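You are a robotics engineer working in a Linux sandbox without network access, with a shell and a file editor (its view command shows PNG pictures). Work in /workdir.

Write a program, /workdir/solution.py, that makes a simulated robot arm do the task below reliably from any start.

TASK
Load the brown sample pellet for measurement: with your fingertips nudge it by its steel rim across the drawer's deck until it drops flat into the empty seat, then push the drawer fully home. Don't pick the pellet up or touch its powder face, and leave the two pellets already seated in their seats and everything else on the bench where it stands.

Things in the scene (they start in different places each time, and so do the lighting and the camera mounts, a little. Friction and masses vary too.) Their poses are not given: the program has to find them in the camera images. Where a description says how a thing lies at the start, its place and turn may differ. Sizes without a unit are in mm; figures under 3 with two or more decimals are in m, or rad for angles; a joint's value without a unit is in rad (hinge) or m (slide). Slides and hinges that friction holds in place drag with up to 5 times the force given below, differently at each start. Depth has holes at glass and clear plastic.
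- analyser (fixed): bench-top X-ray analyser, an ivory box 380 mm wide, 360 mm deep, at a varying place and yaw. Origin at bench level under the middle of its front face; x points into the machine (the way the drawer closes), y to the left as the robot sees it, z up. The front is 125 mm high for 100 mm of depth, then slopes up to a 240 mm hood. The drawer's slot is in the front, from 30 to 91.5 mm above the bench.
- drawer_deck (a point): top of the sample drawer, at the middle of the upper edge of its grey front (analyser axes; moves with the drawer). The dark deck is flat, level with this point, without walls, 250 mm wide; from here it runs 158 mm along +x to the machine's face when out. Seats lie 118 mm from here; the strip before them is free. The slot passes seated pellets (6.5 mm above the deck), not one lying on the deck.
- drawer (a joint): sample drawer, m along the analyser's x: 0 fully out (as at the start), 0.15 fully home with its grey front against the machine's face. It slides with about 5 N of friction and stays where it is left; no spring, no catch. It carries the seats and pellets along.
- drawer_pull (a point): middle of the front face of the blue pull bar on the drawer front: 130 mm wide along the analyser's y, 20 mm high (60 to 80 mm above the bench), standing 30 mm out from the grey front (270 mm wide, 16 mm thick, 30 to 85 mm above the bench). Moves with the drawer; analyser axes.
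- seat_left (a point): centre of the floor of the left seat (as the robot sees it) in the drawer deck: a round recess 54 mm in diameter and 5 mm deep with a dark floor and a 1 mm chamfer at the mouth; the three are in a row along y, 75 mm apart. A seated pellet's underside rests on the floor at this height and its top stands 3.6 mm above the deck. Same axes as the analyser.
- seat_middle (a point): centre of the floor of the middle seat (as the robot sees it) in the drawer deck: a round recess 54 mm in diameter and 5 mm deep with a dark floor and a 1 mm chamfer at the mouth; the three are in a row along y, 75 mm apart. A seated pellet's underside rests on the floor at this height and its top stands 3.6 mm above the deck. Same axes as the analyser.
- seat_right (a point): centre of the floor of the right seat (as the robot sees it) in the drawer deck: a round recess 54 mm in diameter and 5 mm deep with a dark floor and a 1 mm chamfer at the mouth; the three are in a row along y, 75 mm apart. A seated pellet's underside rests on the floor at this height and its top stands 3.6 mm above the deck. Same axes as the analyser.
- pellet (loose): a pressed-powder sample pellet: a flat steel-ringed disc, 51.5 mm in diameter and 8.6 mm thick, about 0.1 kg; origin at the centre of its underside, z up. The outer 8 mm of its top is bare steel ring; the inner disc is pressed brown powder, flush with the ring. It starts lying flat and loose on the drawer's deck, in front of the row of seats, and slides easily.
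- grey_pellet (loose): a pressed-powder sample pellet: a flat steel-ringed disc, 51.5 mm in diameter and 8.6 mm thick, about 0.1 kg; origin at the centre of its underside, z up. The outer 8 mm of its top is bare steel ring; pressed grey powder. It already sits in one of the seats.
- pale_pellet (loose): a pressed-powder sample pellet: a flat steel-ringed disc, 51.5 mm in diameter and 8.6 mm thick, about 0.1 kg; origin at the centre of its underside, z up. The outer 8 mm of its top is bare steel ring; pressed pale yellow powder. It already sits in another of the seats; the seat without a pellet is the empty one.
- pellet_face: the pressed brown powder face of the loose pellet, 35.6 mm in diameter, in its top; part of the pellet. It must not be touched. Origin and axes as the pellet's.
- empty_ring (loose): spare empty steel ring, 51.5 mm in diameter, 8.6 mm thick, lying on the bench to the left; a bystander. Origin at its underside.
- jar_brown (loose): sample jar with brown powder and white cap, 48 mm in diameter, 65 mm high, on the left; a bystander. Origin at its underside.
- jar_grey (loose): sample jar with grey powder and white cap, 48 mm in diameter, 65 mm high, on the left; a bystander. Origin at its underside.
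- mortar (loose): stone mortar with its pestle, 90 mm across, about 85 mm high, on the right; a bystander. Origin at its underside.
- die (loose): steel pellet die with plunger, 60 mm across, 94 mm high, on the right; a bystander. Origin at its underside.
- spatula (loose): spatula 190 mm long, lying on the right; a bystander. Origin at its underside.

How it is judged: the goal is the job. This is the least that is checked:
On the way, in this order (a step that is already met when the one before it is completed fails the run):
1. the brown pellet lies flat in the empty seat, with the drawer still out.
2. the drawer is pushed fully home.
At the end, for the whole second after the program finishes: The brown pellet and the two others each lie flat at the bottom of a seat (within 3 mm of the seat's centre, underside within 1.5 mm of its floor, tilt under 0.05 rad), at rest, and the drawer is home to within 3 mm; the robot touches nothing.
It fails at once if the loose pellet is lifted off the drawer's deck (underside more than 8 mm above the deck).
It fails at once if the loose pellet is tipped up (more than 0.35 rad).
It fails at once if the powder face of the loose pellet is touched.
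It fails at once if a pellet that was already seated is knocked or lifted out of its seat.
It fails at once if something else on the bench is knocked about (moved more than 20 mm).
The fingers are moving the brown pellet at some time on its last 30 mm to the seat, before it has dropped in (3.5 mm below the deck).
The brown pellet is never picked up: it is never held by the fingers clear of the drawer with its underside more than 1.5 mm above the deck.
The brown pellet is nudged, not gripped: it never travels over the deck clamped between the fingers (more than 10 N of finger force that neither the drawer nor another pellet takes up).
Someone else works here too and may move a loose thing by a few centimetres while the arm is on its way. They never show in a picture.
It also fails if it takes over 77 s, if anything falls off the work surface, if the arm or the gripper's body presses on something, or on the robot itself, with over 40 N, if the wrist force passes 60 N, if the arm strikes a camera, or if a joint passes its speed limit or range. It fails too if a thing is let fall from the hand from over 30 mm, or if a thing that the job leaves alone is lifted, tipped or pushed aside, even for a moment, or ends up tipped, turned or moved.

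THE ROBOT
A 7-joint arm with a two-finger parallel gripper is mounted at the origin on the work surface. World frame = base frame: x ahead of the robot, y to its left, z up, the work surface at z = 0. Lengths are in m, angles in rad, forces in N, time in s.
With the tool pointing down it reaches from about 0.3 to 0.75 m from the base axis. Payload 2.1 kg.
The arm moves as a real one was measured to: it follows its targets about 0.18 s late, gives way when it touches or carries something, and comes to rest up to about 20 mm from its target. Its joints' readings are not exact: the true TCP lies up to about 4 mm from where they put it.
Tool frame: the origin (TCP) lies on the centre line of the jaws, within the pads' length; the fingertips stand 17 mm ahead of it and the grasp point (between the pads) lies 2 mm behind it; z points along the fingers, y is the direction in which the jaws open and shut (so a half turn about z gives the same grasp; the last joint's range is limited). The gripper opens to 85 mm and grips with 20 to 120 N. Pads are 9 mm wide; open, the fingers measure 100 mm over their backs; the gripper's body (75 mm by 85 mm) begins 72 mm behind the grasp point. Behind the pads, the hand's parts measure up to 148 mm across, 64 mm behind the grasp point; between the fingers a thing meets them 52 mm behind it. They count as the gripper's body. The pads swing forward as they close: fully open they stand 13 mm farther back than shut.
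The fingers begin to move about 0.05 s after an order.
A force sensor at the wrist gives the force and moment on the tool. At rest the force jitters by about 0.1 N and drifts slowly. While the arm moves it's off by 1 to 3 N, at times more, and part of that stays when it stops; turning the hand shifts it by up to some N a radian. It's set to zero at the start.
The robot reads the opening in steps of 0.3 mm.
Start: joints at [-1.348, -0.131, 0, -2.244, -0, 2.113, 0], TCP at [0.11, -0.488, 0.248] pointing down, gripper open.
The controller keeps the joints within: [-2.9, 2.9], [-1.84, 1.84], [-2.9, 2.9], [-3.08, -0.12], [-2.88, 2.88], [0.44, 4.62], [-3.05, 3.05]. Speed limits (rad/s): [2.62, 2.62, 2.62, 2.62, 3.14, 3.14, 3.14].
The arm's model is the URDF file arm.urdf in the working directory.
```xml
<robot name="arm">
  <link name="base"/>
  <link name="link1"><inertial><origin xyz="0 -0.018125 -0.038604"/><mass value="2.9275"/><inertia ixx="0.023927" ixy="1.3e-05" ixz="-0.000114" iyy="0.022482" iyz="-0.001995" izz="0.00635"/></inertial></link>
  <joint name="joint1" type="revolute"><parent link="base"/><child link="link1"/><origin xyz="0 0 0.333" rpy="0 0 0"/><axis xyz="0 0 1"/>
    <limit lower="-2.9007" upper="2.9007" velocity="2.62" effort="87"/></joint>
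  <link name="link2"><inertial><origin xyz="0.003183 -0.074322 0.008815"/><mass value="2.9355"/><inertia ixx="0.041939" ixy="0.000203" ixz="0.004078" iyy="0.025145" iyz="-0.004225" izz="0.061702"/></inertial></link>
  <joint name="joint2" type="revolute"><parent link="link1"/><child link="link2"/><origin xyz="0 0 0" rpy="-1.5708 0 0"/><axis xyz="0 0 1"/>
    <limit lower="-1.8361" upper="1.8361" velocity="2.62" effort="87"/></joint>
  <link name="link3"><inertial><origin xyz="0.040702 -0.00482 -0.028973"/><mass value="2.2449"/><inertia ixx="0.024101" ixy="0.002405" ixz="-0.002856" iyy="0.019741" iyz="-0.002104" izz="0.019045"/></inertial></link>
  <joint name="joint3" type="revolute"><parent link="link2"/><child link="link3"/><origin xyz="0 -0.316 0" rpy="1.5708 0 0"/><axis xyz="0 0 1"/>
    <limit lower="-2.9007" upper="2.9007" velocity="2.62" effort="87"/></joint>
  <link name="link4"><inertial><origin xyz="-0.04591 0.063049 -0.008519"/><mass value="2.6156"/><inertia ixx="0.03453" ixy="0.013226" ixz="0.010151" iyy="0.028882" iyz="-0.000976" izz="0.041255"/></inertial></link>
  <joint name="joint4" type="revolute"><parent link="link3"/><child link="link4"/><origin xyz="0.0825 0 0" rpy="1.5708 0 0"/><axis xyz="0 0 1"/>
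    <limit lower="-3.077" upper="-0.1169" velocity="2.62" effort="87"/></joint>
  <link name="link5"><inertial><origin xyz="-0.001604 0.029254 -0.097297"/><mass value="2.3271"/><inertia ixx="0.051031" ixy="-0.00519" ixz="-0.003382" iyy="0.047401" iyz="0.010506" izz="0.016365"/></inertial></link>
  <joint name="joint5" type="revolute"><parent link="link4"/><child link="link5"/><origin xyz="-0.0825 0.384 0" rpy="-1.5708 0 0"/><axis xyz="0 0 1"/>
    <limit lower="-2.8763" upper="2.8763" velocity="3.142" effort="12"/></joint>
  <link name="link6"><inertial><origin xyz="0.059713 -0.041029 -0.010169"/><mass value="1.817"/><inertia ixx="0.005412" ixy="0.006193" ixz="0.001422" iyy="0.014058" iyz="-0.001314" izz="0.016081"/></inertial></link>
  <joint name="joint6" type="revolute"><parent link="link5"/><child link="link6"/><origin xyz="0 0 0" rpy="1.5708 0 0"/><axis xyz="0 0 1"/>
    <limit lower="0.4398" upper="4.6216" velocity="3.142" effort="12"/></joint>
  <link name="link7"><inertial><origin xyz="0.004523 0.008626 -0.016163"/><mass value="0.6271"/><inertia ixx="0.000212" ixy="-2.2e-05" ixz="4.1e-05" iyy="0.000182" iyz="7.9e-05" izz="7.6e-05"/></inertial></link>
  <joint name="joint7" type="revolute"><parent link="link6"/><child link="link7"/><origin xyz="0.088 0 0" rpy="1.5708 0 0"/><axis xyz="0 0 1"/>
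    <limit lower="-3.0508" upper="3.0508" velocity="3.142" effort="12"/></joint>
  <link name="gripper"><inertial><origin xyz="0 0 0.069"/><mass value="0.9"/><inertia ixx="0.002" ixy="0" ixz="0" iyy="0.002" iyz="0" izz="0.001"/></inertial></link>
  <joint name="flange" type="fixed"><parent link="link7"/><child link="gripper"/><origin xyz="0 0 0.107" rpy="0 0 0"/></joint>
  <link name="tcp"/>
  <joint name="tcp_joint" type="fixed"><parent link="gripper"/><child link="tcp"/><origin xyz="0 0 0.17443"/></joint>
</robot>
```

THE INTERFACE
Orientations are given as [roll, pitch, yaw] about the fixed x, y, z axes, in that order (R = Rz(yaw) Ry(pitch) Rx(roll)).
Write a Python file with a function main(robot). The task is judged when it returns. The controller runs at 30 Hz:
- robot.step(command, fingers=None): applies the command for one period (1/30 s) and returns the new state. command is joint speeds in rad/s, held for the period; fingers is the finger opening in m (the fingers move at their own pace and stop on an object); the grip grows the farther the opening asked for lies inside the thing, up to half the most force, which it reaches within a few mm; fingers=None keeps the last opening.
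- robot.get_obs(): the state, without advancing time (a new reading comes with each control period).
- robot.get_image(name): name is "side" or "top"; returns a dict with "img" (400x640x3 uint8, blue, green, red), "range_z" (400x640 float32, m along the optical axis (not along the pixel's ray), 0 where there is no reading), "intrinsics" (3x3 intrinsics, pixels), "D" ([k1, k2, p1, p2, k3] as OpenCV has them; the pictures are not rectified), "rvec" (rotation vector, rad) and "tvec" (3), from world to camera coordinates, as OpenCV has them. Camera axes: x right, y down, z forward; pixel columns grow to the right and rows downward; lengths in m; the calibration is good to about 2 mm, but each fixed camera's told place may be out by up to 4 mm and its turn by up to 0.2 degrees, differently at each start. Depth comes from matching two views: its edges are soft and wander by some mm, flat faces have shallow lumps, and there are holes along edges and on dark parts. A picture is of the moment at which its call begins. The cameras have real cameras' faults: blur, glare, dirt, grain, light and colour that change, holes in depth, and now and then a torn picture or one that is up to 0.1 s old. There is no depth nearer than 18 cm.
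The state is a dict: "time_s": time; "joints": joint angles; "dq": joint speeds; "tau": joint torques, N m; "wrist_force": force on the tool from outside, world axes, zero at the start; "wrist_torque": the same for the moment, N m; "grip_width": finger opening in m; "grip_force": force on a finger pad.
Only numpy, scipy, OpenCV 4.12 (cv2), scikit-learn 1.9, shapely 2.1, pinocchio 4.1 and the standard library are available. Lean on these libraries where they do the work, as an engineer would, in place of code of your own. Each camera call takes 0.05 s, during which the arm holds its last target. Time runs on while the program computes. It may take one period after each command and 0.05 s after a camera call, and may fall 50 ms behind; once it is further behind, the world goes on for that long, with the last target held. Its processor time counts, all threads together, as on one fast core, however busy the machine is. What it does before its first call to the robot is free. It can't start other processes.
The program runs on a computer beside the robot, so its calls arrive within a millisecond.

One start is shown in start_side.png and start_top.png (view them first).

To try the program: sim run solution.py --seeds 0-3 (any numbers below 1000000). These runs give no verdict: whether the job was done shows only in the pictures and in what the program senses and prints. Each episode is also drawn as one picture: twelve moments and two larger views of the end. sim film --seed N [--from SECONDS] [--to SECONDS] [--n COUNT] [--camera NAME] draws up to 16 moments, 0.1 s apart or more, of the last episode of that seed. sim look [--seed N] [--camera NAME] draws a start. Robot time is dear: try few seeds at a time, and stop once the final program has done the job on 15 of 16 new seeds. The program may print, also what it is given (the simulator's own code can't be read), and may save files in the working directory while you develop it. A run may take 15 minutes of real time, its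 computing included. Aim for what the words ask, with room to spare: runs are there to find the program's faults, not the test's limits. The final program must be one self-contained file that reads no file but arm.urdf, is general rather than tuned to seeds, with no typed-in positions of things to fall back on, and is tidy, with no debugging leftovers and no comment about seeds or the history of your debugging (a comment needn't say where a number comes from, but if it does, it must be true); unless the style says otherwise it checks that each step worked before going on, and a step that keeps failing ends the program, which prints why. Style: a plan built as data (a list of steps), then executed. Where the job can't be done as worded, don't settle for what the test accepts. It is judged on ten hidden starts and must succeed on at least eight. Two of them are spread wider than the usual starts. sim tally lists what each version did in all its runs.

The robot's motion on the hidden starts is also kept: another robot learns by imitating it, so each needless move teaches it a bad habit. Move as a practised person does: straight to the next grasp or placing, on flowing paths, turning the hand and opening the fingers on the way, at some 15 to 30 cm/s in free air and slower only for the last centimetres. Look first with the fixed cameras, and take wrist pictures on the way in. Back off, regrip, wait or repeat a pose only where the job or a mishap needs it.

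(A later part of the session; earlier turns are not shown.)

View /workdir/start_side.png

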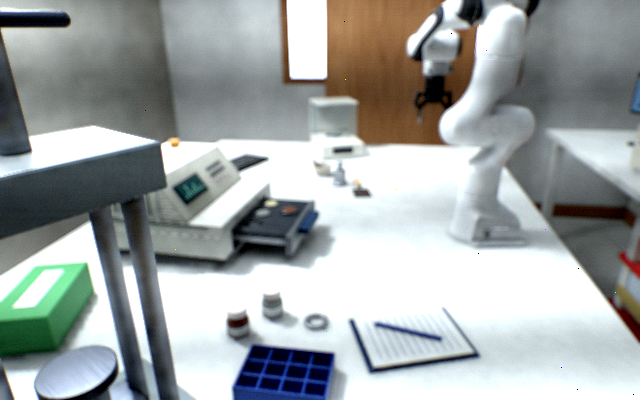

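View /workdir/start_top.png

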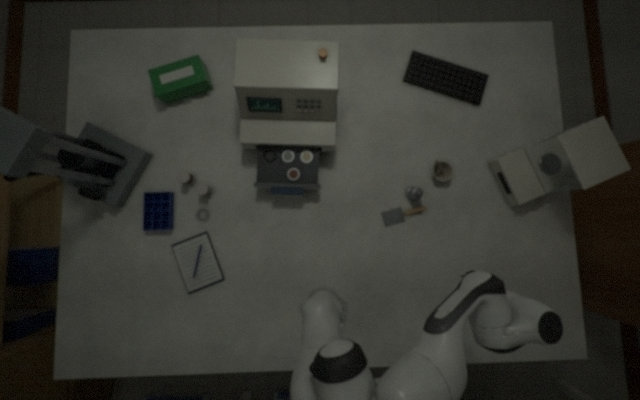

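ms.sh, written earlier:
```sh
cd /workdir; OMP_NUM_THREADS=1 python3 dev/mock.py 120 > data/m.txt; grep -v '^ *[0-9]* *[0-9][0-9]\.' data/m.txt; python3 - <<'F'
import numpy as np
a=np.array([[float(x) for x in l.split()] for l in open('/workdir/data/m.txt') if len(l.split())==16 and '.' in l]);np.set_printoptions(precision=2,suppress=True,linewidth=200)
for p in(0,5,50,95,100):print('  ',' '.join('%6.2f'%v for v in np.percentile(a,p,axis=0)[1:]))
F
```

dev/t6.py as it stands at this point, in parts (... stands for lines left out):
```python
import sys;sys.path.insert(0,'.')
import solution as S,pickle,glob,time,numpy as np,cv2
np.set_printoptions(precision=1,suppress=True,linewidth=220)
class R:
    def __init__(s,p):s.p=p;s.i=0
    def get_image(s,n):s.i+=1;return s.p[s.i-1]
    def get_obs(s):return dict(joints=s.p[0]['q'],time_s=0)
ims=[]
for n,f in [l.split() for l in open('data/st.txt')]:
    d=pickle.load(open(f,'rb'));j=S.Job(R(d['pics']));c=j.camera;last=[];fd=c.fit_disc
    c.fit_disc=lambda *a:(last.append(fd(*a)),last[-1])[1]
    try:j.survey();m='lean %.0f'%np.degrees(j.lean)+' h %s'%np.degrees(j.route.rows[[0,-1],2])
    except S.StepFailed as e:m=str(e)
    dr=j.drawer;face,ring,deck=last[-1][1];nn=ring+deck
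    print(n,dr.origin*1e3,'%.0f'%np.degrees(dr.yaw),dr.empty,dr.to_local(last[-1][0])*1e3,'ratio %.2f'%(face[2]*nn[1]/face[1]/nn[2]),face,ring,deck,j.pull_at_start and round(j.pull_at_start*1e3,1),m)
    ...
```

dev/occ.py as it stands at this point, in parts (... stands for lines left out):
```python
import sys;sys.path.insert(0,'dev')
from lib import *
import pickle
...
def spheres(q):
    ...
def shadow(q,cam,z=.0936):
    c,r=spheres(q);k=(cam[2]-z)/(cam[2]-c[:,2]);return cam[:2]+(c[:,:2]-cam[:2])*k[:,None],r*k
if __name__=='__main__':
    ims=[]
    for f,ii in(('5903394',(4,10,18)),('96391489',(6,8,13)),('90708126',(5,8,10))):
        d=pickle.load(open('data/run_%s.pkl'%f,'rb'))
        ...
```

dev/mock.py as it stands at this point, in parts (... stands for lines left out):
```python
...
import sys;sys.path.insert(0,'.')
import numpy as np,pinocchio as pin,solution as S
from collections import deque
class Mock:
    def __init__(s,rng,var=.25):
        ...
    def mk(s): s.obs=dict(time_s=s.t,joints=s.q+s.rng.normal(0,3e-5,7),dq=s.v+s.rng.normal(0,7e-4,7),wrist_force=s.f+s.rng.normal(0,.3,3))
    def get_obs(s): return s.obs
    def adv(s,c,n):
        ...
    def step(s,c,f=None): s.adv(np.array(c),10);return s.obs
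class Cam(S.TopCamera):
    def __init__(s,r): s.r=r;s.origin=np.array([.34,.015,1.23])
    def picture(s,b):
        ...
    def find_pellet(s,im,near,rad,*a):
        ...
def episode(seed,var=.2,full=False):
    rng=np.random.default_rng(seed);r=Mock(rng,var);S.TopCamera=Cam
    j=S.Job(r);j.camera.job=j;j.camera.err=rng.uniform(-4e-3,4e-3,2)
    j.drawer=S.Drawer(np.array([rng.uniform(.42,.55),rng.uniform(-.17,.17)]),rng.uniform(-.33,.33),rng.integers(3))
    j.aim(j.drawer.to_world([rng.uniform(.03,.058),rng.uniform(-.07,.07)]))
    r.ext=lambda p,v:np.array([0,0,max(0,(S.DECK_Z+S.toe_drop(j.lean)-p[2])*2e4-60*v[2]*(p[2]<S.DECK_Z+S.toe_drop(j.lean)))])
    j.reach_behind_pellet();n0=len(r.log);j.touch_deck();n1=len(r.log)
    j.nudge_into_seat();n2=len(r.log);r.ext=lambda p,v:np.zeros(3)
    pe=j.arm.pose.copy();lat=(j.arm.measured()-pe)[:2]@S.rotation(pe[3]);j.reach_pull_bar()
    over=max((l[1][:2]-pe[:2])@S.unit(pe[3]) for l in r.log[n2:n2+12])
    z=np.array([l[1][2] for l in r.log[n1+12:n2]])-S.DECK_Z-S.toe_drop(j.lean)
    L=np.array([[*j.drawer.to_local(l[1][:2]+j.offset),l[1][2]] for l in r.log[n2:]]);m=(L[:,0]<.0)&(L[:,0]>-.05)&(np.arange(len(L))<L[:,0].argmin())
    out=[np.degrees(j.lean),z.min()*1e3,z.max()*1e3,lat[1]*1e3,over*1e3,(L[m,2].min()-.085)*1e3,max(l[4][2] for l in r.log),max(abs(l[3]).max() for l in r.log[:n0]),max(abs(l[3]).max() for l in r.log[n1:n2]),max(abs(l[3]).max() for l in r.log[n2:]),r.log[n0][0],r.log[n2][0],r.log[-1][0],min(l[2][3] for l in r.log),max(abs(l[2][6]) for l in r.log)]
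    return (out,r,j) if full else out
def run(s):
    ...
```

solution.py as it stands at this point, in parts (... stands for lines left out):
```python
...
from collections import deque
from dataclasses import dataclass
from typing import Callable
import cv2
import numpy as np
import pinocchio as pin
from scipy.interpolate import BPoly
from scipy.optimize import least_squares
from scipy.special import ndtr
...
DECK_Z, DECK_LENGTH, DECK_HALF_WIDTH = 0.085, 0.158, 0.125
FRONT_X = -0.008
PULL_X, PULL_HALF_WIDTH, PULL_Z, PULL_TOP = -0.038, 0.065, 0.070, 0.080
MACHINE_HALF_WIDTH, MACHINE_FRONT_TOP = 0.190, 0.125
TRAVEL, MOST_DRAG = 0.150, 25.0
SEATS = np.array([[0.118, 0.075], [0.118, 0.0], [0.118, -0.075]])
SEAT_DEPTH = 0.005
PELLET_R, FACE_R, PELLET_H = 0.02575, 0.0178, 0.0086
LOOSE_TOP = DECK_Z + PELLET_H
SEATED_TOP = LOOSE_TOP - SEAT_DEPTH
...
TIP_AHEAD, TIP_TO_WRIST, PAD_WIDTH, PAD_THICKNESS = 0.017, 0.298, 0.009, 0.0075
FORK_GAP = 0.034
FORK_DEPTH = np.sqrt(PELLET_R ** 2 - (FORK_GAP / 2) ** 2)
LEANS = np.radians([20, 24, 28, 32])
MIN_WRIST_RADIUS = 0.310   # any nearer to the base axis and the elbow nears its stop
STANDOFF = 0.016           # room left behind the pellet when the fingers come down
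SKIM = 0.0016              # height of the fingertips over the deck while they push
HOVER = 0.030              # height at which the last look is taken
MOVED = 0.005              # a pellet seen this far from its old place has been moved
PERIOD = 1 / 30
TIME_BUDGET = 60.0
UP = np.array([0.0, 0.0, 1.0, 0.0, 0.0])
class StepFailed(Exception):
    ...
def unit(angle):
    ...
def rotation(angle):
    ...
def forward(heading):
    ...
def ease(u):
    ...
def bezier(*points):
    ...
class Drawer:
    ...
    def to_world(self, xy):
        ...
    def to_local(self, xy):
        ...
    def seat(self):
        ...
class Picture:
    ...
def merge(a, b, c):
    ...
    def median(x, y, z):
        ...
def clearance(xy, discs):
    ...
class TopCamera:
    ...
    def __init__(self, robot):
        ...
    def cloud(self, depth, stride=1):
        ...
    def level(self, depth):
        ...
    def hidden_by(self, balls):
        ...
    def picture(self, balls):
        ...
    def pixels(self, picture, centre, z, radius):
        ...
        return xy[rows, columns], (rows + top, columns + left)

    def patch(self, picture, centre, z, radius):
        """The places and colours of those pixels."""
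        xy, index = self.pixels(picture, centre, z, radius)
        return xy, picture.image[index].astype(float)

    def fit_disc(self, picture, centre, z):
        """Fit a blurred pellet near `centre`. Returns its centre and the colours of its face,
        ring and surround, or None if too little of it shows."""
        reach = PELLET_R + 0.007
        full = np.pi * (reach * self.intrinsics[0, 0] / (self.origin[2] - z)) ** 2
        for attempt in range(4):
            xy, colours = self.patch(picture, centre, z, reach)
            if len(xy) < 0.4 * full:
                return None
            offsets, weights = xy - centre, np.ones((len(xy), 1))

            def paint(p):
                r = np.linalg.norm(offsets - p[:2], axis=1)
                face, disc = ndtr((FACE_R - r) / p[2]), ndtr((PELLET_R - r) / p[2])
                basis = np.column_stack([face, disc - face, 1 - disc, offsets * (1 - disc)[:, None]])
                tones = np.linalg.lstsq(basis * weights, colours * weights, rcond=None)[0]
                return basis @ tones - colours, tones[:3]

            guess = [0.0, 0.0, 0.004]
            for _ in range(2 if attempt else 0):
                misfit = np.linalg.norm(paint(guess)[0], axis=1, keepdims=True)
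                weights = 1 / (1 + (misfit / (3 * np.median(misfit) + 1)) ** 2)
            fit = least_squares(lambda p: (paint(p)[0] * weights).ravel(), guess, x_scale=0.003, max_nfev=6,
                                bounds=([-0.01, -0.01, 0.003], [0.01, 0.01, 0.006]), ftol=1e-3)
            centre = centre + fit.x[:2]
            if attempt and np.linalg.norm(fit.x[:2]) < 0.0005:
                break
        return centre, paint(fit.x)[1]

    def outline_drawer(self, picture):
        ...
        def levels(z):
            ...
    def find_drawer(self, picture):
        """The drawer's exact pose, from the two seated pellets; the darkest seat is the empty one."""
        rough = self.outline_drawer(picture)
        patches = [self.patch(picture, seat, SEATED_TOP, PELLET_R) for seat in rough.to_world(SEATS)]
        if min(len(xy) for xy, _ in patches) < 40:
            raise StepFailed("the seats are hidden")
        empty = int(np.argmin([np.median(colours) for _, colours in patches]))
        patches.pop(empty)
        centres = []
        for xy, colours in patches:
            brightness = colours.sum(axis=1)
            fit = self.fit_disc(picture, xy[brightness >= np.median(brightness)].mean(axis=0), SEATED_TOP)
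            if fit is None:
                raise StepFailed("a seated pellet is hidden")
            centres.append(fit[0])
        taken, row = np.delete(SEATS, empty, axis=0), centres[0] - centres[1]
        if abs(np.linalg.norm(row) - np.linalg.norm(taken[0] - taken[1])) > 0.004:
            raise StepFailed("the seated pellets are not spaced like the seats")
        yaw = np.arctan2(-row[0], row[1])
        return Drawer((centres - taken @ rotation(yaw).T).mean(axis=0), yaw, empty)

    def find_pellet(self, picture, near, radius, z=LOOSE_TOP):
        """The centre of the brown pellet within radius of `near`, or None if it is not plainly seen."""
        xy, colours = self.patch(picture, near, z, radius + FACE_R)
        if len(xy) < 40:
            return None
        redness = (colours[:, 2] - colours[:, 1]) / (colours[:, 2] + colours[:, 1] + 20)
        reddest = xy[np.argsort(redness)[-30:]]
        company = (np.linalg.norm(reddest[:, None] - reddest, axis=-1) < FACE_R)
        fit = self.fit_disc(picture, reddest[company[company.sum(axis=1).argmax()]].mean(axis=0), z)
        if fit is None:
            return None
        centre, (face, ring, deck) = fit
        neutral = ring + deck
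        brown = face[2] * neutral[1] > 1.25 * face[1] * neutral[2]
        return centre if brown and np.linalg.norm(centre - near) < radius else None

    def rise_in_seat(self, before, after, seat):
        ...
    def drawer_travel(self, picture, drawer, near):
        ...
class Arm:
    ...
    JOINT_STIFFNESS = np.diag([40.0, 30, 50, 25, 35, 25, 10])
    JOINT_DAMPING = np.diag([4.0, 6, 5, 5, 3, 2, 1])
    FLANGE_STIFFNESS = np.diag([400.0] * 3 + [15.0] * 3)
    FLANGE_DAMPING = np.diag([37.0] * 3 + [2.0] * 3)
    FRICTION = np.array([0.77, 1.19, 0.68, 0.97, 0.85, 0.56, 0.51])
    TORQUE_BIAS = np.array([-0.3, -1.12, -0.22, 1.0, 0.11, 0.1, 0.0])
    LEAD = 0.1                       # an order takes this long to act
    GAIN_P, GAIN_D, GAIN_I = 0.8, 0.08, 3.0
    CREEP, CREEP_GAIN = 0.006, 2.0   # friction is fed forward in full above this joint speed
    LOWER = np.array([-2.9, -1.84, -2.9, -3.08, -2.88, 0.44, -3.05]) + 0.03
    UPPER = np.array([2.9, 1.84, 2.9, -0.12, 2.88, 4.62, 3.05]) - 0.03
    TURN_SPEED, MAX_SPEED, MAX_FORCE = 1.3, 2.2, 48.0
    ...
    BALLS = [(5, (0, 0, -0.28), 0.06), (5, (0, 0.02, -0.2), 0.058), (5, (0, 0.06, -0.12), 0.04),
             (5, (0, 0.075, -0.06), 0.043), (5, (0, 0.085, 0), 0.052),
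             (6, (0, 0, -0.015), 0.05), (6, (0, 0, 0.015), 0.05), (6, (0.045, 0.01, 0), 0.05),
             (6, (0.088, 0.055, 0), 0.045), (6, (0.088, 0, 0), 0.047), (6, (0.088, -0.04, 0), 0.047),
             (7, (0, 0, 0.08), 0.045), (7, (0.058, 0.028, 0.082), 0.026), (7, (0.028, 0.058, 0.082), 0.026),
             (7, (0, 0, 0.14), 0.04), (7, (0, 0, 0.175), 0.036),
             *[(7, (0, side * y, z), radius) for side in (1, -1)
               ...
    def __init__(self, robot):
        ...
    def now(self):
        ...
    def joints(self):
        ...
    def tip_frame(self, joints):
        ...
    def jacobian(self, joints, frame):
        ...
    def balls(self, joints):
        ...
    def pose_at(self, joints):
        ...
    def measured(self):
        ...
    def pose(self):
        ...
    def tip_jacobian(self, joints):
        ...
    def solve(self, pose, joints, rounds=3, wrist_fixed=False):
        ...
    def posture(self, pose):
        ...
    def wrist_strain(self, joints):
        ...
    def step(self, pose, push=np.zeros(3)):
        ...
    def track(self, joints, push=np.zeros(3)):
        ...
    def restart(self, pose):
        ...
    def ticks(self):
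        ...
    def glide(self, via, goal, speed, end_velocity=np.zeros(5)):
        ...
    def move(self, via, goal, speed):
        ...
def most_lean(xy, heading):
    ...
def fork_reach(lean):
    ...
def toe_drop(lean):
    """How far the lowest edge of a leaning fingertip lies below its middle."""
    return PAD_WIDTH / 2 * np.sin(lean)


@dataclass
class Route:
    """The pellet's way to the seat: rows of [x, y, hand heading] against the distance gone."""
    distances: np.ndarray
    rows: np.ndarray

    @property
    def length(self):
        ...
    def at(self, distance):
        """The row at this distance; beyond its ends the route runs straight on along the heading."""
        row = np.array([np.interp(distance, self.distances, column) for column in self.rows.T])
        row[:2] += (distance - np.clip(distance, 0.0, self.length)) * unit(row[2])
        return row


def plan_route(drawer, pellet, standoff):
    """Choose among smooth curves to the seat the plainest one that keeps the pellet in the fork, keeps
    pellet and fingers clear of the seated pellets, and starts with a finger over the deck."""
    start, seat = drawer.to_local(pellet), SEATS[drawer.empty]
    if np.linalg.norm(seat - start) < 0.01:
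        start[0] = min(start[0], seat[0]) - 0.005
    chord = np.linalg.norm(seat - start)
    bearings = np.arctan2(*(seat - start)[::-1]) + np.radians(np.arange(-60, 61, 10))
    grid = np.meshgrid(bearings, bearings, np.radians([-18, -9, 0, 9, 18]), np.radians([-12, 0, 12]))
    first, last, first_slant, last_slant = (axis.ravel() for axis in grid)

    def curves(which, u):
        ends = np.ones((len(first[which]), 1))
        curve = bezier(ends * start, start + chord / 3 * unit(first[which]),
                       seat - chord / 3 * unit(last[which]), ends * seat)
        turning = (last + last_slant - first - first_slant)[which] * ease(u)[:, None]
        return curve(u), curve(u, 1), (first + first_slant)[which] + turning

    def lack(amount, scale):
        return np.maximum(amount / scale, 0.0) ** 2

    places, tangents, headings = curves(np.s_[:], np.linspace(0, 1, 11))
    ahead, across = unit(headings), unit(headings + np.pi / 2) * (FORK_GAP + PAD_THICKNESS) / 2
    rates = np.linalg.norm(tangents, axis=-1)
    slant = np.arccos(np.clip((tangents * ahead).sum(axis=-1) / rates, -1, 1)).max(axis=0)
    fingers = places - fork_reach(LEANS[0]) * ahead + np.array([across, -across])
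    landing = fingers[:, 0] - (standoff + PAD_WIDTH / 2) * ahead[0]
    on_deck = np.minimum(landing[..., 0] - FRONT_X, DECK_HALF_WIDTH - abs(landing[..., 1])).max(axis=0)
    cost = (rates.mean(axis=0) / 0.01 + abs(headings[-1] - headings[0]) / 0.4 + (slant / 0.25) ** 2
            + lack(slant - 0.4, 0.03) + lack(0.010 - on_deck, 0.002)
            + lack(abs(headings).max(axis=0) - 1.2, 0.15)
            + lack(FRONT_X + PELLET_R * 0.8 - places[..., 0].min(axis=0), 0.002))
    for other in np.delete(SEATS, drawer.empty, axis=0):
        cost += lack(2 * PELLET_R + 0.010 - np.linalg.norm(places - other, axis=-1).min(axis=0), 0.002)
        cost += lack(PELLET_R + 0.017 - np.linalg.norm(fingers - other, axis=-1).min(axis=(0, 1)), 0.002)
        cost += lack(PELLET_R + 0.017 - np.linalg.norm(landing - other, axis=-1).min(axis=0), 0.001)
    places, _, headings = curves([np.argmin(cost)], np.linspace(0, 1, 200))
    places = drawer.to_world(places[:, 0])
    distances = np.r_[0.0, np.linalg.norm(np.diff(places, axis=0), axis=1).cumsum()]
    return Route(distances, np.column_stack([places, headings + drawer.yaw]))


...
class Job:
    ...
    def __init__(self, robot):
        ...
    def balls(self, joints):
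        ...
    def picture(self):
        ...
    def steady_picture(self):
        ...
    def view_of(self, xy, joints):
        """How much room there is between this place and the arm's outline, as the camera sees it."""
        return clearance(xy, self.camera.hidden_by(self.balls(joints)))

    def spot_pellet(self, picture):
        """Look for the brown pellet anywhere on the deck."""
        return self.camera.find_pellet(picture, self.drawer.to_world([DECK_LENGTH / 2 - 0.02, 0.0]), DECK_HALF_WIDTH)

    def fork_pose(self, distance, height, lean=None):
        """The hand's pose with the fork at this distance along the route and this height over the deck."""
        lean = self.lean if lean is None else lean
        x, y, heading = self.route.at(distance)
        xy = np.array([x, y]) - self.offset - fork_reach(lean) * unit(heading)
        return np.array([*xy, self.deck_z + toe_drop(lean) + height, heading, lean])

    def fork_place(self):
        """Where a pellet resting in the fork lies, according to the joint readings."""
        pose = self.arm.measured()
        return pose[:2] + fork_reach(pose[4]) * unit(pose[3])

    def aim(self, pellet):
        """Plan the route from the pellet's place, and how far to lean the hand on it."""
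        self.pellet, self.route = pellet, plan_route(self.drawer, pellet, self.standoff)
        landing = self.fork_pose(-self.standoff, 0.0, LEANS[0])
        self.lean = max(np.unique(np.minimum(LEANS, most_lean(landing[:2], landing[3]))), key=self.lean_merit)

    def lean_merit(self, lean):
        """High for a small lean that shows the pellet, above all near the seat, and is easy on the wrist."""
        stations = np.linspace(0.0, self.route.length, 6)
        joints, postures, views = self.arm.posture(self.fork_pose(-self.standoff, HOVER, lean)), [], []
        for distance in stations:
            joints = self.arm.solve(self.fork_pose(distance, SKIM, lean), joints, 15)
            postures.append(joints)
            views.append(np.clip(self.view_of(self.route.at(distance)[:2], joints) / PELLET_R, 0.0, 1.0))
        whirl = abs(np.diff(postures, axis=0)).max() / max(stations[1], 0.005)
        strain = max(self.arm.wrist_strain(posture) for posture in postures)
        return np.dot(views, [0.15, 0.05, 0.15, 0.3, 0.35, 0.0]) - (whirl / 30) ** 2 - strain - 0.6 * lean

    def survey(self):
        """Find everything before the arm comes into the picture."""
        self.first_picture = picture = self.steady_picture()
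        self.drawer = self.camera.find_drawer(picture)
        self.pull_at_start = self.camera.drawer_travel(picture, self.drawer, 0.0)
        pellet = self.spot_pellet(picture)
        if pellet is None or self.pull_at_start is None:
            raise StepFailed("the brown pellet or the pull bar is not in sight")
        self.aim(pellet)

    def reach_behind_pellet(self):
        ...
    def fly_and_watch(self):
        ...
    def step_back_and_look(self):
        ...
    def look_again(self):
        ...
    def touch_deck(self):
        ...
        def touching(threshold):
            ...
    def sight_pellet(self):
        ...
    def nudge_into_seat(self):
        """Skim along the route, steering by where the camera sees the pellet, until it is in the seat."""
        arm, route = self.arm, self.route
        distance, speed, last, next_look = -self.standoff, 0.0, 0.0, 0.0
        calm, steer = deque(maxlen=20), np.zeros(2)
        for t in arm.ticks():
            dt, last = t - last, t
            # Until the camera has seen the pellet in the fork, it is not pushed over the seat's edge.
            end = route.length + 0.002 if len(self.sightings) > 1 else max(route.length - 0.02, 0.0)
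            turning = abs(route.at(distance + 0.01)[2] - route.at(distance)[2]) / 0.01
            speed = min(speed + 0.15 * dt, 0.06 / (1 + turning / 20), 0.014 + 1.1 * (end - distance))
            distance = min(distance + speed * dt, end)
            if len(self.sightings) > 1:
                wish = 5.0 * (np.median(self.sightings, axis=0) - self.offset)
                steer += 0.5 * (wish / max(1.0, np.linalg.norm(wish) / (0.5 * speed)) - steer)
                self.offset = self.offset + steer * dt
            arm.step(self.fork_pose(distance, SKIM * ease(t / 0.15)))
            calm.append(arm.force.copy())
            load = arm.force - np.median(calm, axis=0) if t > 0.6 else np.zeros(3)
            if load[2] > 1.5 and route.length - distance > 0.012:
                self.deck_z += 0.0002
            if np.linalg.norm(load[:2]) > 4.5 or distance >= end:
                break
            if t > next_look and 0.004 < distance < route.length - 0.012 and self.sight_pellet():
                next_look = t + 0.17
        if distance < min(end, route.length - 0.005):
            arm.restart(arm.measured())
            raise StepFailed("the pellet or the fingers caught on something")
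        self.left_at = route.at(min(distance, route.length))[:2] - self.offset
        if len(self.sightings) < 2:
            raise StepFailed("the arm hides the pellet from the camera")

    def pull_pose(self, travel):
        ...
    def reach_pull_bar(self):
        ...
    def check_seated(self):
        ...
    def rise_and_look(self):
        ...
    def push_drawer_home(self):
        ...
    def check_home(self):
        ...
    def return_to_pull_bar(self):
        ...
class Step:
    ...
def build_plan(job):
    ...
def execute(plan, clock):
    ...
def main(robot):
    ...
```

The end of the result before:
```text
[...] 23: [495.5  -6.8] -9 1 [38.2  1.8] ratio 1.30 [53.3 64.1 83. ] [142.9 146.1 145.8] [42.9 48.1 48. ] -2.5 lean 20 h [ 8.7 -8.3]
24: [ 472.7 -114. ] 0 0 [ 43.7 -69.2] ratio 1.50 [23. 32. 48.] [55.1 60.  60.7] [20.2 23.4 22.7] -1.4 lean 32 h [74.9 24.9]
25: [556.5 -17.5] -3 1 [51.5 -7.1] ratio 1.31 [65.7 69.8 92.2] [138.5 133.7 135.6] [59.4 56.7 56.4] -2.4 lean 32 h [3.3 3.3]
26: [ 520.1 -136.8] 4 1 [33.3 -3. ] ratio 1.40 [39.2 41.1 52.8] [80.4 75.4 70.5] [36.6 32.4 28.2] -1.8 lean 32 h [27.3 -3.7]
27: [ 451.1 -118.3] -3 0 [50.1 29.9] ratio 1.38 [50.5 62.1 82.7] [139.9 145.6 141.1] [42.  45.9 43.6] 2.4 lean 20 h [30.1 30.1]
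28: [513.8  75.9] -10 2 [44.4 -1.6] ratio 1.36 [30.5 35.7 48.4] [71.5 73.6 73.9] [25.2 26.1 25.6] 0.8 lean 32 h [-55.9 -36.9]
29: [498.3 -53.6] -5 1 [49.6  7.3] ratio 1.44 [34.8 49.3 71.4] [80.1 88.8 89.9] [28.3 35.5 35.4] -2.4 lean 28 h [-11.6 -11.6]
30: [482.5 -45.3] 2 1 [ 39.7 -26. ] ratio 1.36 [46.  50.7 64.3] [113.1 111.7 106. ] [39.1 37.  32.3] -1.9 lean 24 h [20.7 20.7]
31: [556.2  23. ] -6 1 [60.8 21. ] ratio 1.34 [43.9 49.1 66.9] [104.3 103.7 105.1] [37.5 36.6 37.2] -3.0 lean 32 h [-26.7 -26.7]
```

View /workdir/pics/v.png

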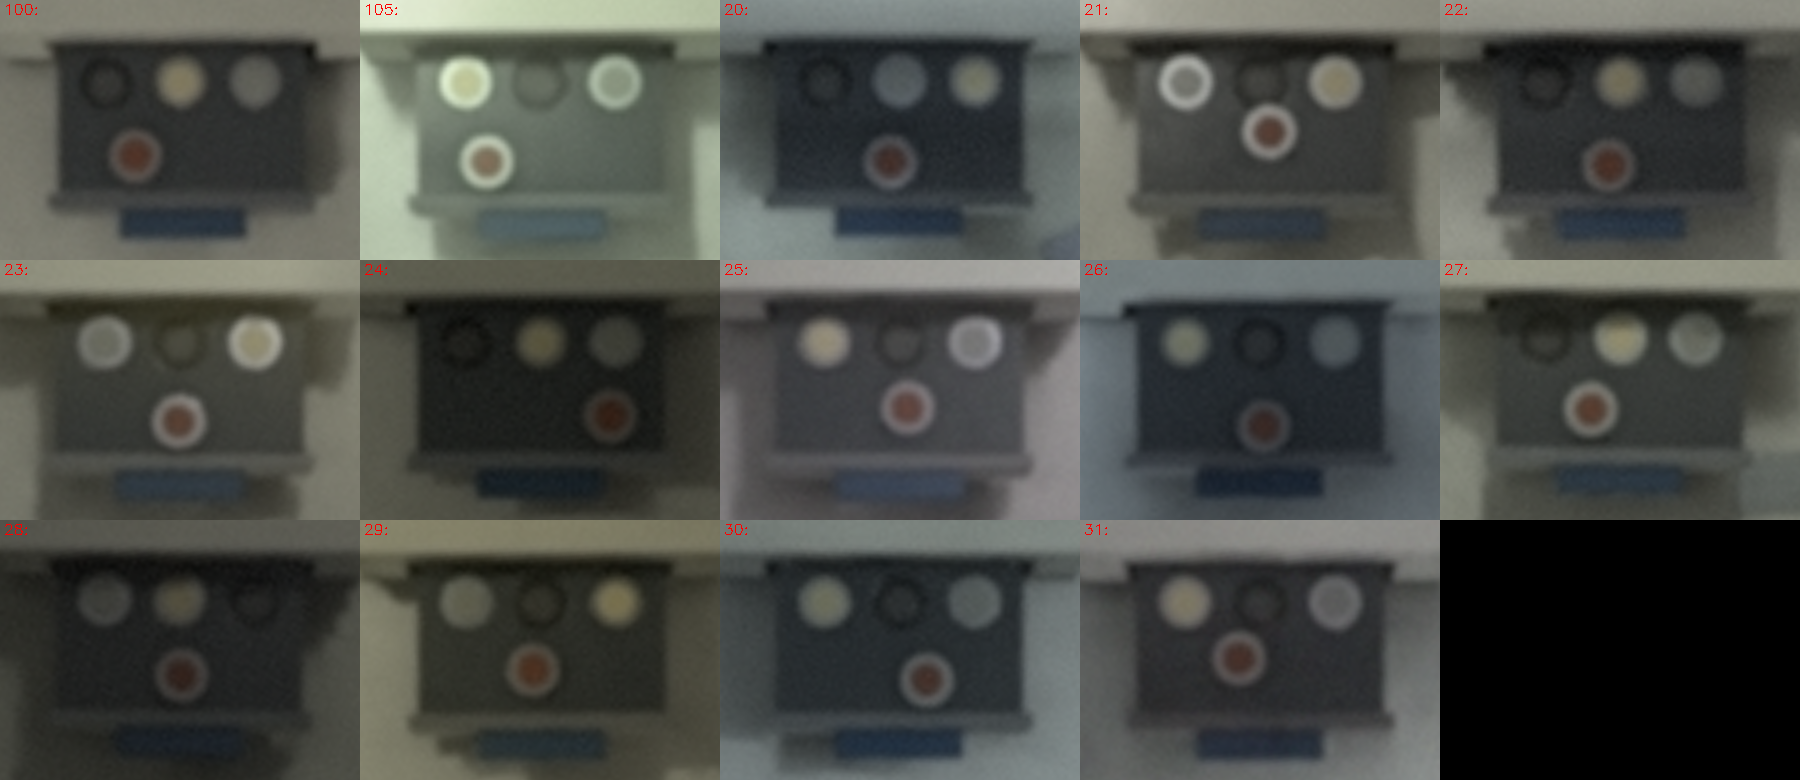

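```bash
cd /workdir; cat > dev/t7.py <<'E'
import sys;sys.path.insert(0,'.')
import solution as S,pickle,glob,time,numpy as np,cv2
from scipy.optimize import least_squares
from scipy.special import ndtr
np.set_printoptions(precision=1,suppress=True,linewidth=220)
class R:
    def __init__(s,p):s.p=p;s.i=0
    def get_image(s,n):s.i+=1;return s.p[s.i-1]
    def get_obs(s):return dict(joints=s.p[0]['q'],time_s=0)
def fit(c,p,ctr,yaw,mode):
    for it in range(2):
        xy,col=c.patch(p,ctr,S.SEATED_TOP,.033);o=xy-ctr;x,y=(o@S.rotation(yaw)).T/.03
        if 'g' in mode: col=col**2.2/100
        if 'near' in mode: k=x<.15;o,col,x,y=o[k],col[k],x[k],y[k]
        def f(q):
            r=np.linalg.norm(o-q[:2],axis=1);a,b=ndtr((S.FACE_R-r)/q[2]),ndtr((S.PELLET_R-r)/q[2]);T=np.c_[a,b-a,1-b]
            if 'quad' in mode:B=np.c_[T,T*x[:,None],T*x[:,None]**2,T[:,2]*y]
            elif 'cub' in mode:B=np.c_[T,T*x[:,None],T*x[:,None]**2,T*x[:,None]**3,T[:,2]*y]
            else:B=np.c_[T,T[:,2]*x,T[:,2]*y]
            return (B@np.linalg.lstsq(B,col,rcond=None)[0]-col).ravel()
        ctr=ctr+least_squares(f,[0,0,.004],x_scale=.001).x[:2]
    return ctr
def edge(c,p,dr):
    xy,col=c.patch(p,dr.to_world([.158,0]),.125,.18);x,y=dr.to_local(xy).T;x=x-.158;k=(x>-.016)&(x<.02)&(abs(y)<.11);x,y,v=x[k],y[k],col[k].mean(1)
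    def f(q):
        a=ndtr((x-q[0]-q[1]*y)/q[2]);B=np.c_[a,1-a,a*y,(1-a)*y];return B@np.linalg.lstsq(B,v,rcond=None)[0]-v
    return least_squares(f,[0,0,.005],x_scale=[.001,.01,.001]).x
F=[l.split() for l in open('data/st.txt')]+[(f,'data/run_%s.pkl'%f) for f in '10042117 23088019 24018734 25182510 30146150 37948990 38835536 39585990 41094809 43097705 96391489'.split()]
modes=['base','quad','cub','quad g','cub g','near','near g'];A=[]
for n,f in F:
    d=pickle.load(open(f,'rb'));j=S.Job(R(d['pics']));c=j.camera;p=j.steady_picture();dr=c.find_drawer(p);e=edge(c,p,dr)
    d2=S.Drawer(dr.origin,dr.yaw-e[1],dr.empty);b=c.drawer_travel(p,d2,0);seats=np.delete(S.SEATS,dr.empty,0)
    o=np.array([[d2.to_local(fit(c,p,dr.to_world(s),d2.yaw,m))-s-[b,0] for s in seats] for m in modes])*1e3;A.append(o)
    print(n.rjust(9),'dyaw*150 %4.1f top-bar %4.1f'%(e[1]*150,(e[0]-b)*1e3),*[v[:,0] for v in o])
A=np.array(A)
for i,m in enumerate(modes):print(m,'x mean %.2f sd %.2f'%(A[:,i,:,0].mean(),A[:,i,:,0].std()),'pair dx sd %.2f dy sd %.2f'%tuple(np.diff(A[:,i],axis=1)[:,0].std(0)))
E
python3 dev/t7.py
```

```text
     100: dyaw*150 -0.5 top-bar -7.9 [1.4 1.1] [1.9 2.1] [2. 2.] [-0.1  4.7] [ 0.3 -1.2] [1.2 1. ] [0.8 0.8]
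     105: dyaw*150 -0.1 top-bar -0.1 [1.9 2.2] [2.1 2.4] [2.7 2.5] [2.  2.1] [2.7 2.2] [2.8 2.5] [3.4 3.1]
      20: dyaw*150  2.0 top-bar -1.8 [1.3 2.3] [3.5 4. ] [3.5 8.3] [4.2 2.4] [5.2 2.7] [2.3 2.7] [2.9 2.2]
      21: dyaw*150  0.3 top-bar -0.8 [1.9 2.1] [1.8 2. ] [1.8 2.3] [1.5 1.5] [ 1.4 -0.5] [1.8 2.2] [2.5 3. ]
      22: dyaw*150 -0.8 top-bar -0.8 [1.8 2.1] [2.5 6.5] [2.8 3.5] [3.3 3.4] [3.5 3.4] [2.5 3.7] [2.4 4.1]
      23: dyaw*150 -0.6 top-bar  0.7 [2.7 1.9] [2.8 2.4] [3.  2.9] [2.4 2.5] [1.9 2.6] [3.1 2.3] [3.8 3.2]
      24: dyaw*150  0.2 top-bar -1.0 [1.4 1.5] [1.6 2.7] [1.3 2.9] [1.2 4.5] [0.8 5.3] [2.  3.4] [2.2 4. ]
      25: dyaw*150  0.0 top-bar  0.5 [2.2 2.4] [3.4 2.8] [3.8 3.5] [3.  2.7] [4.2 2.9] [3.3 3.1] [3.6 3.9]
      26: dyaw*150 -1.2 top-bar -5.3 [2.4 1.3] [0.6 2.3] [1.4 1.4] [1.1 6. ] [1.5 6.5] [2.4 1.2] [2.3 1.2]
      27: dyaw*150  2.0 top-bar -0.3 [-2.8 -0.3] [3.8 2.1] [1.1 3.4] [3.6 2.4] [-1.1  3.9] [1.5 2.4] [2.1 3.4]
      28: dyaw*150  1.2 top-bar -1.0 [-1.5 -1.1] [2.5 5.8] [ 1.5 15. ] [3.  5.6] [-1.   2.1] [1.4 2.2] [2.2 2.5]
      29: dyaw*150 -0.3 top-bar -0.7 [2.8 2.2] [2.6 3. ] [2.6 3.1] [2.  2.6] [0.8 3. ] [2.9 3.1] [3.5 3.1]
      30: dyaw*150  0.3 top-bar -0.1 [1.8 2.1] [2.5 2.9] [2.1 2.9] [4.2 3.3] [5.1 3.5] [2.5 2.5] [2.8 3.3]
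      31: dyaw*150 -0.8 top-bar -6.8 [3.5 2.7] [4. 3.] [3.7 3.1] [0.5 3.1] [0.3 3.1] [3.5 2.6] [3.9 3.6]
 10042117 dyaw*150  1.1 top-bar  0.5 [0.6 1.9] [3.3 4. ] [2.9 3.6] [3.4 4. ] [2.9 3.3] [2.8 3.1] [3.4 4. ]
 23088019 dyaw*150 -1.9 top-bar -5.2 [2.9 1.9] [3.7 2.8] [3.7 2.5] [ 4.3 -0.2] [ 5.7 -0.1] [3.2 2. ] [4.5 2.4]
 24018734 dyaw*150 -3.4 top-bar -5.6 [ 1.3 -0.3] [1.9 0.1] [1.9 0.2] [ 2.3 -3.8] [ 2.8 -3.4] [ 1.1 -0.7] [ 2.1 -0.7]
 25182510 dyaw*150  0.8 top-bar -2.7 [1.9 2.2] [1.9 1.9] [-2.2  1.6] [-1.8  1.9] [-2.1  1.6] [1.7 2.2] [1.5 2.1]
 30146150 dyaw*150 -0.8 top-bar -6.0 [1.5 1.1] [2.5 1.3] [ 2.4 -2. ] [-0.6  1.6] [-2.1  1.7] [2.1 1.2] [2.1 0.9]
 37948990 dyaw*150 -0.8 top-bar -0.9 [1.3 0.9] [1.8 2. ] [2.5 2.2] [4.2 3.8] [2.4 4.2] [1.7 2.3] [1.8 2.6]
 38835536 dyaw*150  0.0 top-bar -5.6 [1.8 1.8] [2.8 1.9] [2.3 1.7] [3.9 0.2] [ 0.1 -0. ] [2.2 1.5] [2.5 1.5]
 39585990 dyaw*150 -0.7 top-bar -1.5 [2.2 1.8] [2.1 1.9] [  2.1 -10. ] [2.2 0.4] [2.2 0.4] [2.1 2.2] [2. 2.]
 41094809 dyaw*150 -0.9 top-bar -5.0 [1.8 1.3] [2.7 2.3] [2.5 2.1] [1.8 1.1] [1.6 1.4] [1.9 1.7] [1.9 1.3]
 43097705 dyaw*150 -0.5 top-bar -4.6 [1.9 1.7] [1.7 3.5] [1.5 3.1] [1.7 6.3] [ 1.4 -0. ] [2.  2.2] [1.7 2.1]
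 96391489 dyaw*150 -0.1 top-bar -3.5 [2.3 2.3] [2.1 3.9] [1.2 3.9] [1.5 5.5] [0.9 1.1] [2.3 2.9] [2.1 3.1]
base x mean 1.59 sd 1.11 pair dx sd 0.82 dy sd 0.87
quad x mean 2.64 sd 1.08 pair dx sd 1.37 dy sd 0.50
cub x mean 2.40 sd 2.89 pair dx sd 4.03 dy sd 0.54
quad g x mean 2.45 sd 1.92 pair dx sd 2.84 dy sd 0.54
cub g x mean 1.82 sd 2.10 pair dx sd 2.95 dy sd 0.54
near x mean 2.24 sd 0.78 pair dx sd 0.78 dy sd 0.50
near g x mean 2.54 sd 1.02 pair dx sd 1.06 dy sd 0.57
```

```bash
cd /workdir; python3 - <<'E'
s=open('dev/t7.py').read();s=s[:s.index("modes=[")]
s+='''
def edge2(c,p,dr,b,lo,hi):
    xy,col=c.patch(p,dr.to_world([.008,0]),.085,.125);x,y=dr.to_local(xy).T;x=x-.008;k=(x>lo)&(x<hi)&(abs(y)<.115)&(np.linalg.norm(xy-b,axis=1)>.036);x,y,v=x[k],y[k],col[k].mean(1)
    def f(q):
        a=ndtr((x-q[0]-q[1]*y)/.004);B=np.c_[a,1-a,a*y,(1-a)*y,a*y*y,(1-a)*y*y];return B@np.linalg.lstsq(B,v,rcond=None)[0]-v
    return least_squares(f,[0,0],x_scale=[.001,.01]).x
def edge3(c,p,dr):
    xy,col=c.patch(p,dr.to_world([-.008,0]),.08,.07);x,y=dr.to_local(xy).T;x=x+.008;k=(x>-.018)&(x<.012)&(abs(y)<.058);x,y,v=x[k],y[k],(col[:,0]-col[:,2])[k]
    def f(q):
        a=ndtr((x-q[0]-q[1]*y)/.004);B=np.c_[a,1-a];return B@np.linalg.lstsq(B,v,rcond=None)[0]-v
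    return least_squares(f,[0,0],x_scale=[.001,.01]).x
def barmid(c,p,dr):
    xy,col=c.patch(p,dr.to_world([-.023,0]),.076,.09);x,y=dr.to_local(xy).T;k=abs(x+.024)<.008;y,v=y[k],(col[:,0]-col[:,2])[k]
    def f(q):
        a=ndtr((q[1]-abs(y-q[0]))/.004);B=np.c_[a,(1-a)*(y>0),(1-a)*(y<0)];return B@np.linalg.lstsq(B,v,rcond=None)[0]-v
    return least_squares(f,[0,.065],x_scale=.001).x
A=[]
for n,f in F:
    d=pickle.load(open(f,'rb'));j=S.Job(R(d['pics']));c=j.camera;p=j.steady_picture();dr=c.find_drawer(p);seats=np.delete(S.SEATS,dr.empty,0)
    cs=np.array([fit(c,p,dr.to_world(s),dr.yaw,'near') for s in seats]);row=cs[0]-cs[1];yaw=np.arctan2(-row[0],row[1]);dr=S.Drawer((cs-seats@S.rotation(yaw).T).mean(0),yaw,dr.empty)
    e=edge2(c,p,dr,c.find_pellet(p,dr.to_world([.05,0]),.12) if n!='105:' else dr.to_world([.037,.053]),-.006,.014);e3=edge3(c,p,dr);bm=barmid(c,p,dr)
    A.append([dr.empty,e[1]*1e3,e3[1]*1e3,bm[0]/.141*1e3]);print(n.rjust(9),dr.empty,'mrad: deck edge %5.1f bar edge %5.1f bar mid %5.1f'%tuple(A[-1][1:]),' x %.1f %.1f'%(e[0]*1e3,e3[0]*1e3))
A=np.array(A)
for m in(A[:,0]==1,A[:,0]!=1):print(np.sqrt((A[m,1:]**2).mean(0)),(A[m,1]-A[m,3]).std(),(A[m,2]-A[m,3]).std())
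'''
open('dev/t8.py','w').write(s)
E
python3 dev/t8.py
```

```text
     100: 0 mrad: deck edge   8.6 bar edge  -8.0 bar mid  -4.9  x 2.2 -1.5
     105: 1 mrad: deck edge -31.6 bar edge -18.6 bar mid -11.9  x -3.8 -2.8
      20: 0 mrad: deck edge  -2.7 bar edge  23.1 bar mid  -5.1  x 1.2 -2.5
      21: 1 mrad: deck edge   3.0 bar edge  -9.5 bar mid  -3.9  x -2.1 -2.0
      22: 0 mrad: deck edge  11.1 bar edge  11.5 bar mid   5.4  x -1.2 -2.4
      23: 1 mrad: deck edge   9.4 bar edge  12.1 bar mid   4.8  x -1.5 -2.6
      24: 0 mrad: deck edge  15.9 bar edge  21.6 bar mid  10.1  x -0.1 -1.9
      25: 1 mrad: deck edge  10.7 bar edge   1.3 bar mid   5.9  x -1.8 -2.8
      26: 1 mrad: deck edge   1.0 bar edge -38.0 bar mid  -5.8  x 1.0 -1.9
      27: 0 mrad: deck edge   9.3 bar edge   5.9 bar mid  -3.2  x 0.5 -1.4
      28: 2 mrad: deck edge  14.4 bar edge   5.1 bar mid   9.1  x -1.1 -1.8
      29: 1 mrad: deck edge  -4.8 bar edge -13.7 bar mid  -9.6  x -1.2 -2.8
      30: 1 mrad: deck edge   0.3 bar edge   6.4 bar mid   5.1  x -0.7 -2.4
      31: 1 mrad: deck edge   0.1 bar edge  -8.7 bar mid   9.4  x -0.1 -2.8
 10042117 1 mrad: deck edge   4.2 bar edge  -6.0 bar mid   0.1  x -2.5 -2.6
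 23088019 2 mrad: deck edge  -4.0 bar edge   6.6 bar mid  -6.7  x 0.2 -2.1
 24018734 0 mrad: deck edge   5.1 bar edge  18.8 bar mid  -4.1  x 1.8 -1.4
 25182510 0 mrad: deck edge   6.7 bar edge   8.2 bar mid  -4.1  x 0.2 -1.6
 30146150 0 mrad: deck edge  -2.4 bar edge   3.1 bar mid  -6.7  x 0.0 -1.9
 37948990 2 mrad: deck edge  12.5 bar edge   8.4 bar mid  -3.0  x -1.3 -2.2
 38835536 1 mrad: deck edge   0.8 bar edge  16.2 bar mid   4.7  x 0.2 -1.7
 39585990 0 mrad: deck edge   1.2 bar edge  -7.3 bar mid  -9.6  x -0.6 -2.0
 41094809 2 mrad: deck edge  11.5 bar edge -26.8 bar mid  -9.5  x -0.3 -1.9
 43097705 0 mrad: deck edge   7.1 bar edge   8.3 bar mid   2.2  x 0.7 -2.1
 96391489 1 mrad: deck edge  16.3 bar edge   2.0 bar mid   4.3  x -0.6 -2.5
[11.7 15.5  6.7] 8.678420462504949 11.217557382079024
[ 9.2 13.7  6.5] 5.241216717137798 10.861391890593595
```

```bash
cd /workdir; python3 - <<'E'
s=open('solution.py').read()
def rep(a,b,n=1):
    global s
    assert s.count(a)>=1,a
    s=s.replace(a,b)
def between(a,b,new):
    global s
    i=s.index(a);j=s.index(b,i);s=s[:i]+new+s[j:]
between("    def fit_disc(","        reach = PELLET_R",'''    def fit_disc(self, picture, centre, z, shaded_side=None):
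        """Fit a blurred pellet near `centre`, leaving out its side in the direction shaded_side. Returns
        its centre and the colours of its face, ring and surround, or None if too little of it shows."""
''')
rep("""            if len(xy) < 0.4 * full:""","""            if shaded_side is not None:
                lit = (xy - centre) @ unit(shaded_side) < 0.005
                xy, colours = xy[lit], colours[lit]
            if len(xy) < 0.4 * full:""")
rep("""            fit = self.fit_disc(picture, xy[brightness >= np.median(brightness)].mean(axis=0), SEATED_TOP)
""","""            guess = xy[brightness >= np.median(brightness)].mean(axis=0)
            fit = self.fit_disc(picture, guess, SEATED_TOP, rough.yaw)   # the machine may shade the far side
""")
between("        neutral = ring + deck","        return centre if brown",'''        blue, green, red = np.maximum(face, 1.0) / np.maximum(ring + deck, 1.0)
        brown = red / green > max(1.08, np.sqrt(green / blue))
''')
rep('''    rows: np.ndarray

''','''    rows: np.ndarray
    cost: float

''')
rep('''def plan_route(drawer, pellet, standoff):
    """Choose among smooth curves to the seat the plainest one that keeps the pellet in the fork, keeps
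    pellet and fingers clear of the seated pellets, and starts with a finger over the deck."""''','''def plan_routes(drawer, pellet, standoff):
    """The plainest smooth routes to the seat, each with a different final heading, that keep the pellet in
    the fork, keep pellet and fingers clear of the seated pellets, and start with a finger over the deck."""''')
between("    places, _, headings = curves([np.argmin(cost)]","\n\n# ----",'''    order = np.argsort(cost)
    _, best_of_kind = np.unique(np.round(headings[-1, order] / 0.2), return_index=True)
    routes = []
    for index in order[np.sort(best_of_kind)[:4]]:
        places, _, headings = curves([index], np.linspace(0, 1, 200))
        places = drawer.to_world(places[:, 0])
        distances = np.r_[0.0, np.linalg.norm(np.diff(places, axis=0), axis=1).cumsum()]
        routes.append(Route(distances, np.column_stack([places, headings + drawer.yaw]), cost[index]))
    return routes
''')
between("    def fork_pose(","    def fork_place",'''    def fork_pose(self, row, height, lean):
        """The hand's pose with the fork at this row of a route and this height over the deck."""
        xy = row[:2] - self.offset - fork_reach(lean) * unit(row[2])
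        return np.array([*xy, self.deck_z + toe_drop(lean) + height, row[2], lean])

    def on_route(self, distance, height):
        return self.fork_pose(self.route.at(distance), height, self.lean)

''')
between("    def aim(","    def survey(",'''    def aim(self, pellet):
        """Choose the route from the pellet's place, and how far to lean the hand on it."""
        options = []
        for route in plan_routes(self.drawer, pellet, self.standoff):
            landing = self.fork_pose(route.at(-self.standoff), 0.0, LEANS[0])
            options += [(route, lean) for lean in np.unique(np.minimum(LEANS, most_lean(landing[:2], landing[3])))]
        self.pellet = pellet
        self.route, self.lean = max(options, key=lambda option: self.merit(*option))

    def merit(self, route, lean):
        """High for a plain route and a small lean that show the pellet, above all near the seat, and are
        easy on the wrist."""
        stations = np.linspace(0.0, route.length, 6)
        joints, postures, views = self.arm.posture(self.fork_pose(route.at(-self.standoff), HOVER, lean)), [], []
        for row in map(route.at, stations):
            joints = self.arm.solve(self.fork_pose(row, SKIM, lean), joints, 10)
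            postures.append(joints)
            views.append(np.clip(self.view_of(row[:2], joints) / PELLET_R, 0.0, 1.0))
        whirl = abs(np.diff(postures, axis=0)).max() / max(stations[1], 0.005)
        strain = max(self.arm.wrist_strain(posture) for posture in postures)
        return (np.dot(views, [0.15, 0.05, 0.15, 0.3, 0.35, 0.0])
                - (whirl / 30) ** 2 - strain - 0.6 * lean - 0.1 * route.cost)

''')
i=s.index("    def survey(");s=s[:i]+s[i:].replace("self.fork_pose(","self.on_route(")
rep("            speed = min(speed + 0.15 * dt, 0.06 / (1 + turning / 20), 0.014","            speed = min(speed + 0.15 * dt, cruise / (1 + turning / 20), 0.014")
rep("        calm, steer = deque(maxlen=20), np.zeros(2)\n","        calm, steer = deque(maxlen=20), np.zeros(2)\n        cruise = np.clip(route.length / 1.4, 0.03, 0.06)\n")
open('solution.py','w').write(s)
E
python3 dev/t6.py | cut -c1-45,100-; cat > dev/m5.py <<'E'
import sys;sys.path.insert(0,'dev')
from mock import *
import time
S.TopCamera=Cam;rng=np.random.default_rng(1);j=S.Job(Mock(rng));A=[];T=[]
for n in range(300):
    j.drawer=S.Drawer(np.array([rng.uniform(.44,.58),rng.uniform(-.17,.22)]),rng.uniform(-.25,.25),rng.integers(3))
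    b=np.array([rng.uniform(.03,.062),np.clip(S.SEATS[j.drawer.empty,1]*rng.uniform(-.9,1)+rng.uniform(-.04,.04),-.085,.085)])
    t=time.time();j.aim(j.drawer.to_world(b));T.append(time.time()-t);r=j.route;q=j.arm.posture(j.on_route(-.016,.03));v0=j.view_of(j.pellet,q);V=[]
    ds=np.arange(0,r.length-.012,.004)
    for d in ds:q=j.arm.solve(j.on_route(d,0),q,10);V.append(j.view_of(r.at(d)[:2],q))
    V=np.array(V);P=j.drawer.to_local(r.rows[:,:2]);cl=min(np.linalg.norm(P-o,axis=1).min() for o in np.delete(S.SEATS,j.drawer.empty,0))-.0515
    tg=np.diff(r.rows[:,:2],axis=0);sl=abs(np.arctan2(tg[:,1],tg[:,0])-r.rows[1:,2]).max()
    A.append([v0*1e3,V[len(V)//2:].max()*1e3,((V>.012)&(ds>.015)).sum()*4,cl*1e3,np.degrees(sl),np.degrees(abs(r.rows[-1,2]-r.rows[0,2])),r.length/np.linalg.norm(r.rows[-1,:2]-r.rows[0,:2])])
np.set_printoptions(precision=2,suppress=True);print('hoverview lateview mm_seen clear slant turn detour',max(T),np.mean(T))
for p in(0,2,5,15,50,90,100):print(p,np.percentile(A,p,axis=0))
E
OMP_NUM_THREADS=1 python3 dev/m5.py; sed -i 's/rng.uniform(.42,.55),rng.uniform(-.17,.17)/rng.uniform(.43,.58),rng.uniform(-.17,.22)/' dev/mock.py; bash dev/ms.sh
```

```text
100: [558.6  68.9] -11 0 [44.2 44.5] ratio 1.-1.2 lean 32 h [11.9 21.9]
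105: [527.9 102.2] -0 1 [37.1 52.5] ratio 1.18.7] -2.5 lean 32 h [-33.2 -33.2]
20: [ 468.  -120.4] 0 0 [37.2 10.2] ratio 1.4] -2.4 lean 20 h [38.8 28.8]
21: [552.2  91.2] -9 1 [67.2 -9.6] ratio 1.30 -1.9 lean 32 h [1.3 1.3]
22: [ 513.3 -151.3] 4 0 [33.5 13.6] ratio 1.42.4 lean 20 h [40.7 19.7]
23: [495.6  -6.5] -9 1 [38.   1.5] ratio 1.30 -2.6 lean 32 h [-30.3  -0.3]
24: [ 473.3 -115.5] 1 0 [ 42.  -68.3] ratio 1.8 lean 32 h [75.1 25.1]
25: [557.2 -17.5] -3 1 [50.8 -7. ] ratio 1.31 -2.9 lean 32 h [3.1 3.1]
26: [ 520.1 -136.7] 4 1 [33.3 -3. ] ratio 1.41.8 lean 24 h [26.3  8.3]
27: [ 455.2 -118.2] -4 0 [45.9 29.8] ratio 1.6] -1.4 lean 20 h [28.4 28.4]
28: [516.9  76. ] -10 2 [41.4 -2.3] ratio 1.31.9 lean 32 h [-54.5 -45.5]
29: [498.9 -53.9] -5 1 [49.   7.5] ratio 1.44.0 lean 28 h [-2.5  0.5]
30: [483.1 -45. ] 2 1 [ 39.1 -26.2] ratio 1.3] -2.5 lean 24 h [20.6 20.6]
31: [556.2  22.9] -6 1 [60.8 21.1] ratio 1.34 -3.0 lean 32 h [-26.7 -36.7]
hoverview lateview mm_seen clear slant turn detour 0.04403352737426758 0.03757580518722534
0 [-31.19  -9.62   0.     0.73   0.     0.     1.  ]
2 [-18.     4.46   0.     5.28   0.     0.     1.  ]
5 [ 1.16 11.86 15.8   6.33  0.    0.    1.  ]
15 [25.94 20.37 32.    8.9   0.    0.    1.  ]
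50 [41.41 27.99 52.   15.14 11.51 10.    1.  ]
90 [46.96 32.55 92.4  23.23 17.84 50.    1.07]
100 [ 56.7   33.58 160.    23.5   24.19  70.     1.1 ]
     lean   zmin   zmax    lat   over    bar     Fz   vfly  vpush  vback     t0     t2     t3     q4     q7
106 the arm hides the pellet from the camera
    20.00   0.11   1.54  -0.78  -0.21  22.76   2.44   0.58   0.12   0.54   2.50   6.28   7.60  -3.03   1.28
    23.60   0.45   1.77  -0.48   0.12  23.04   2.63   0.66   0.15   0.66   2.77   6.48   7.83  -2.99   1.40
    32.00   1.06   2.09  -0.05   0.28  24.54   3.65   0.79   0.35   1.41   3.45   7.58   9.05  -2.86   1.89
    32.00   1.26   2.45   0.31   0.53  26.21   4.62   1.31   0.89   1.69   4.30   9.17  10.82  -2.62   2.28
    32.00   1.30   2.65   0.76   0.72  26.83   5.07   2.07   1.31   1.72   4.63   9.57  11.32  -2.53   2.38
```

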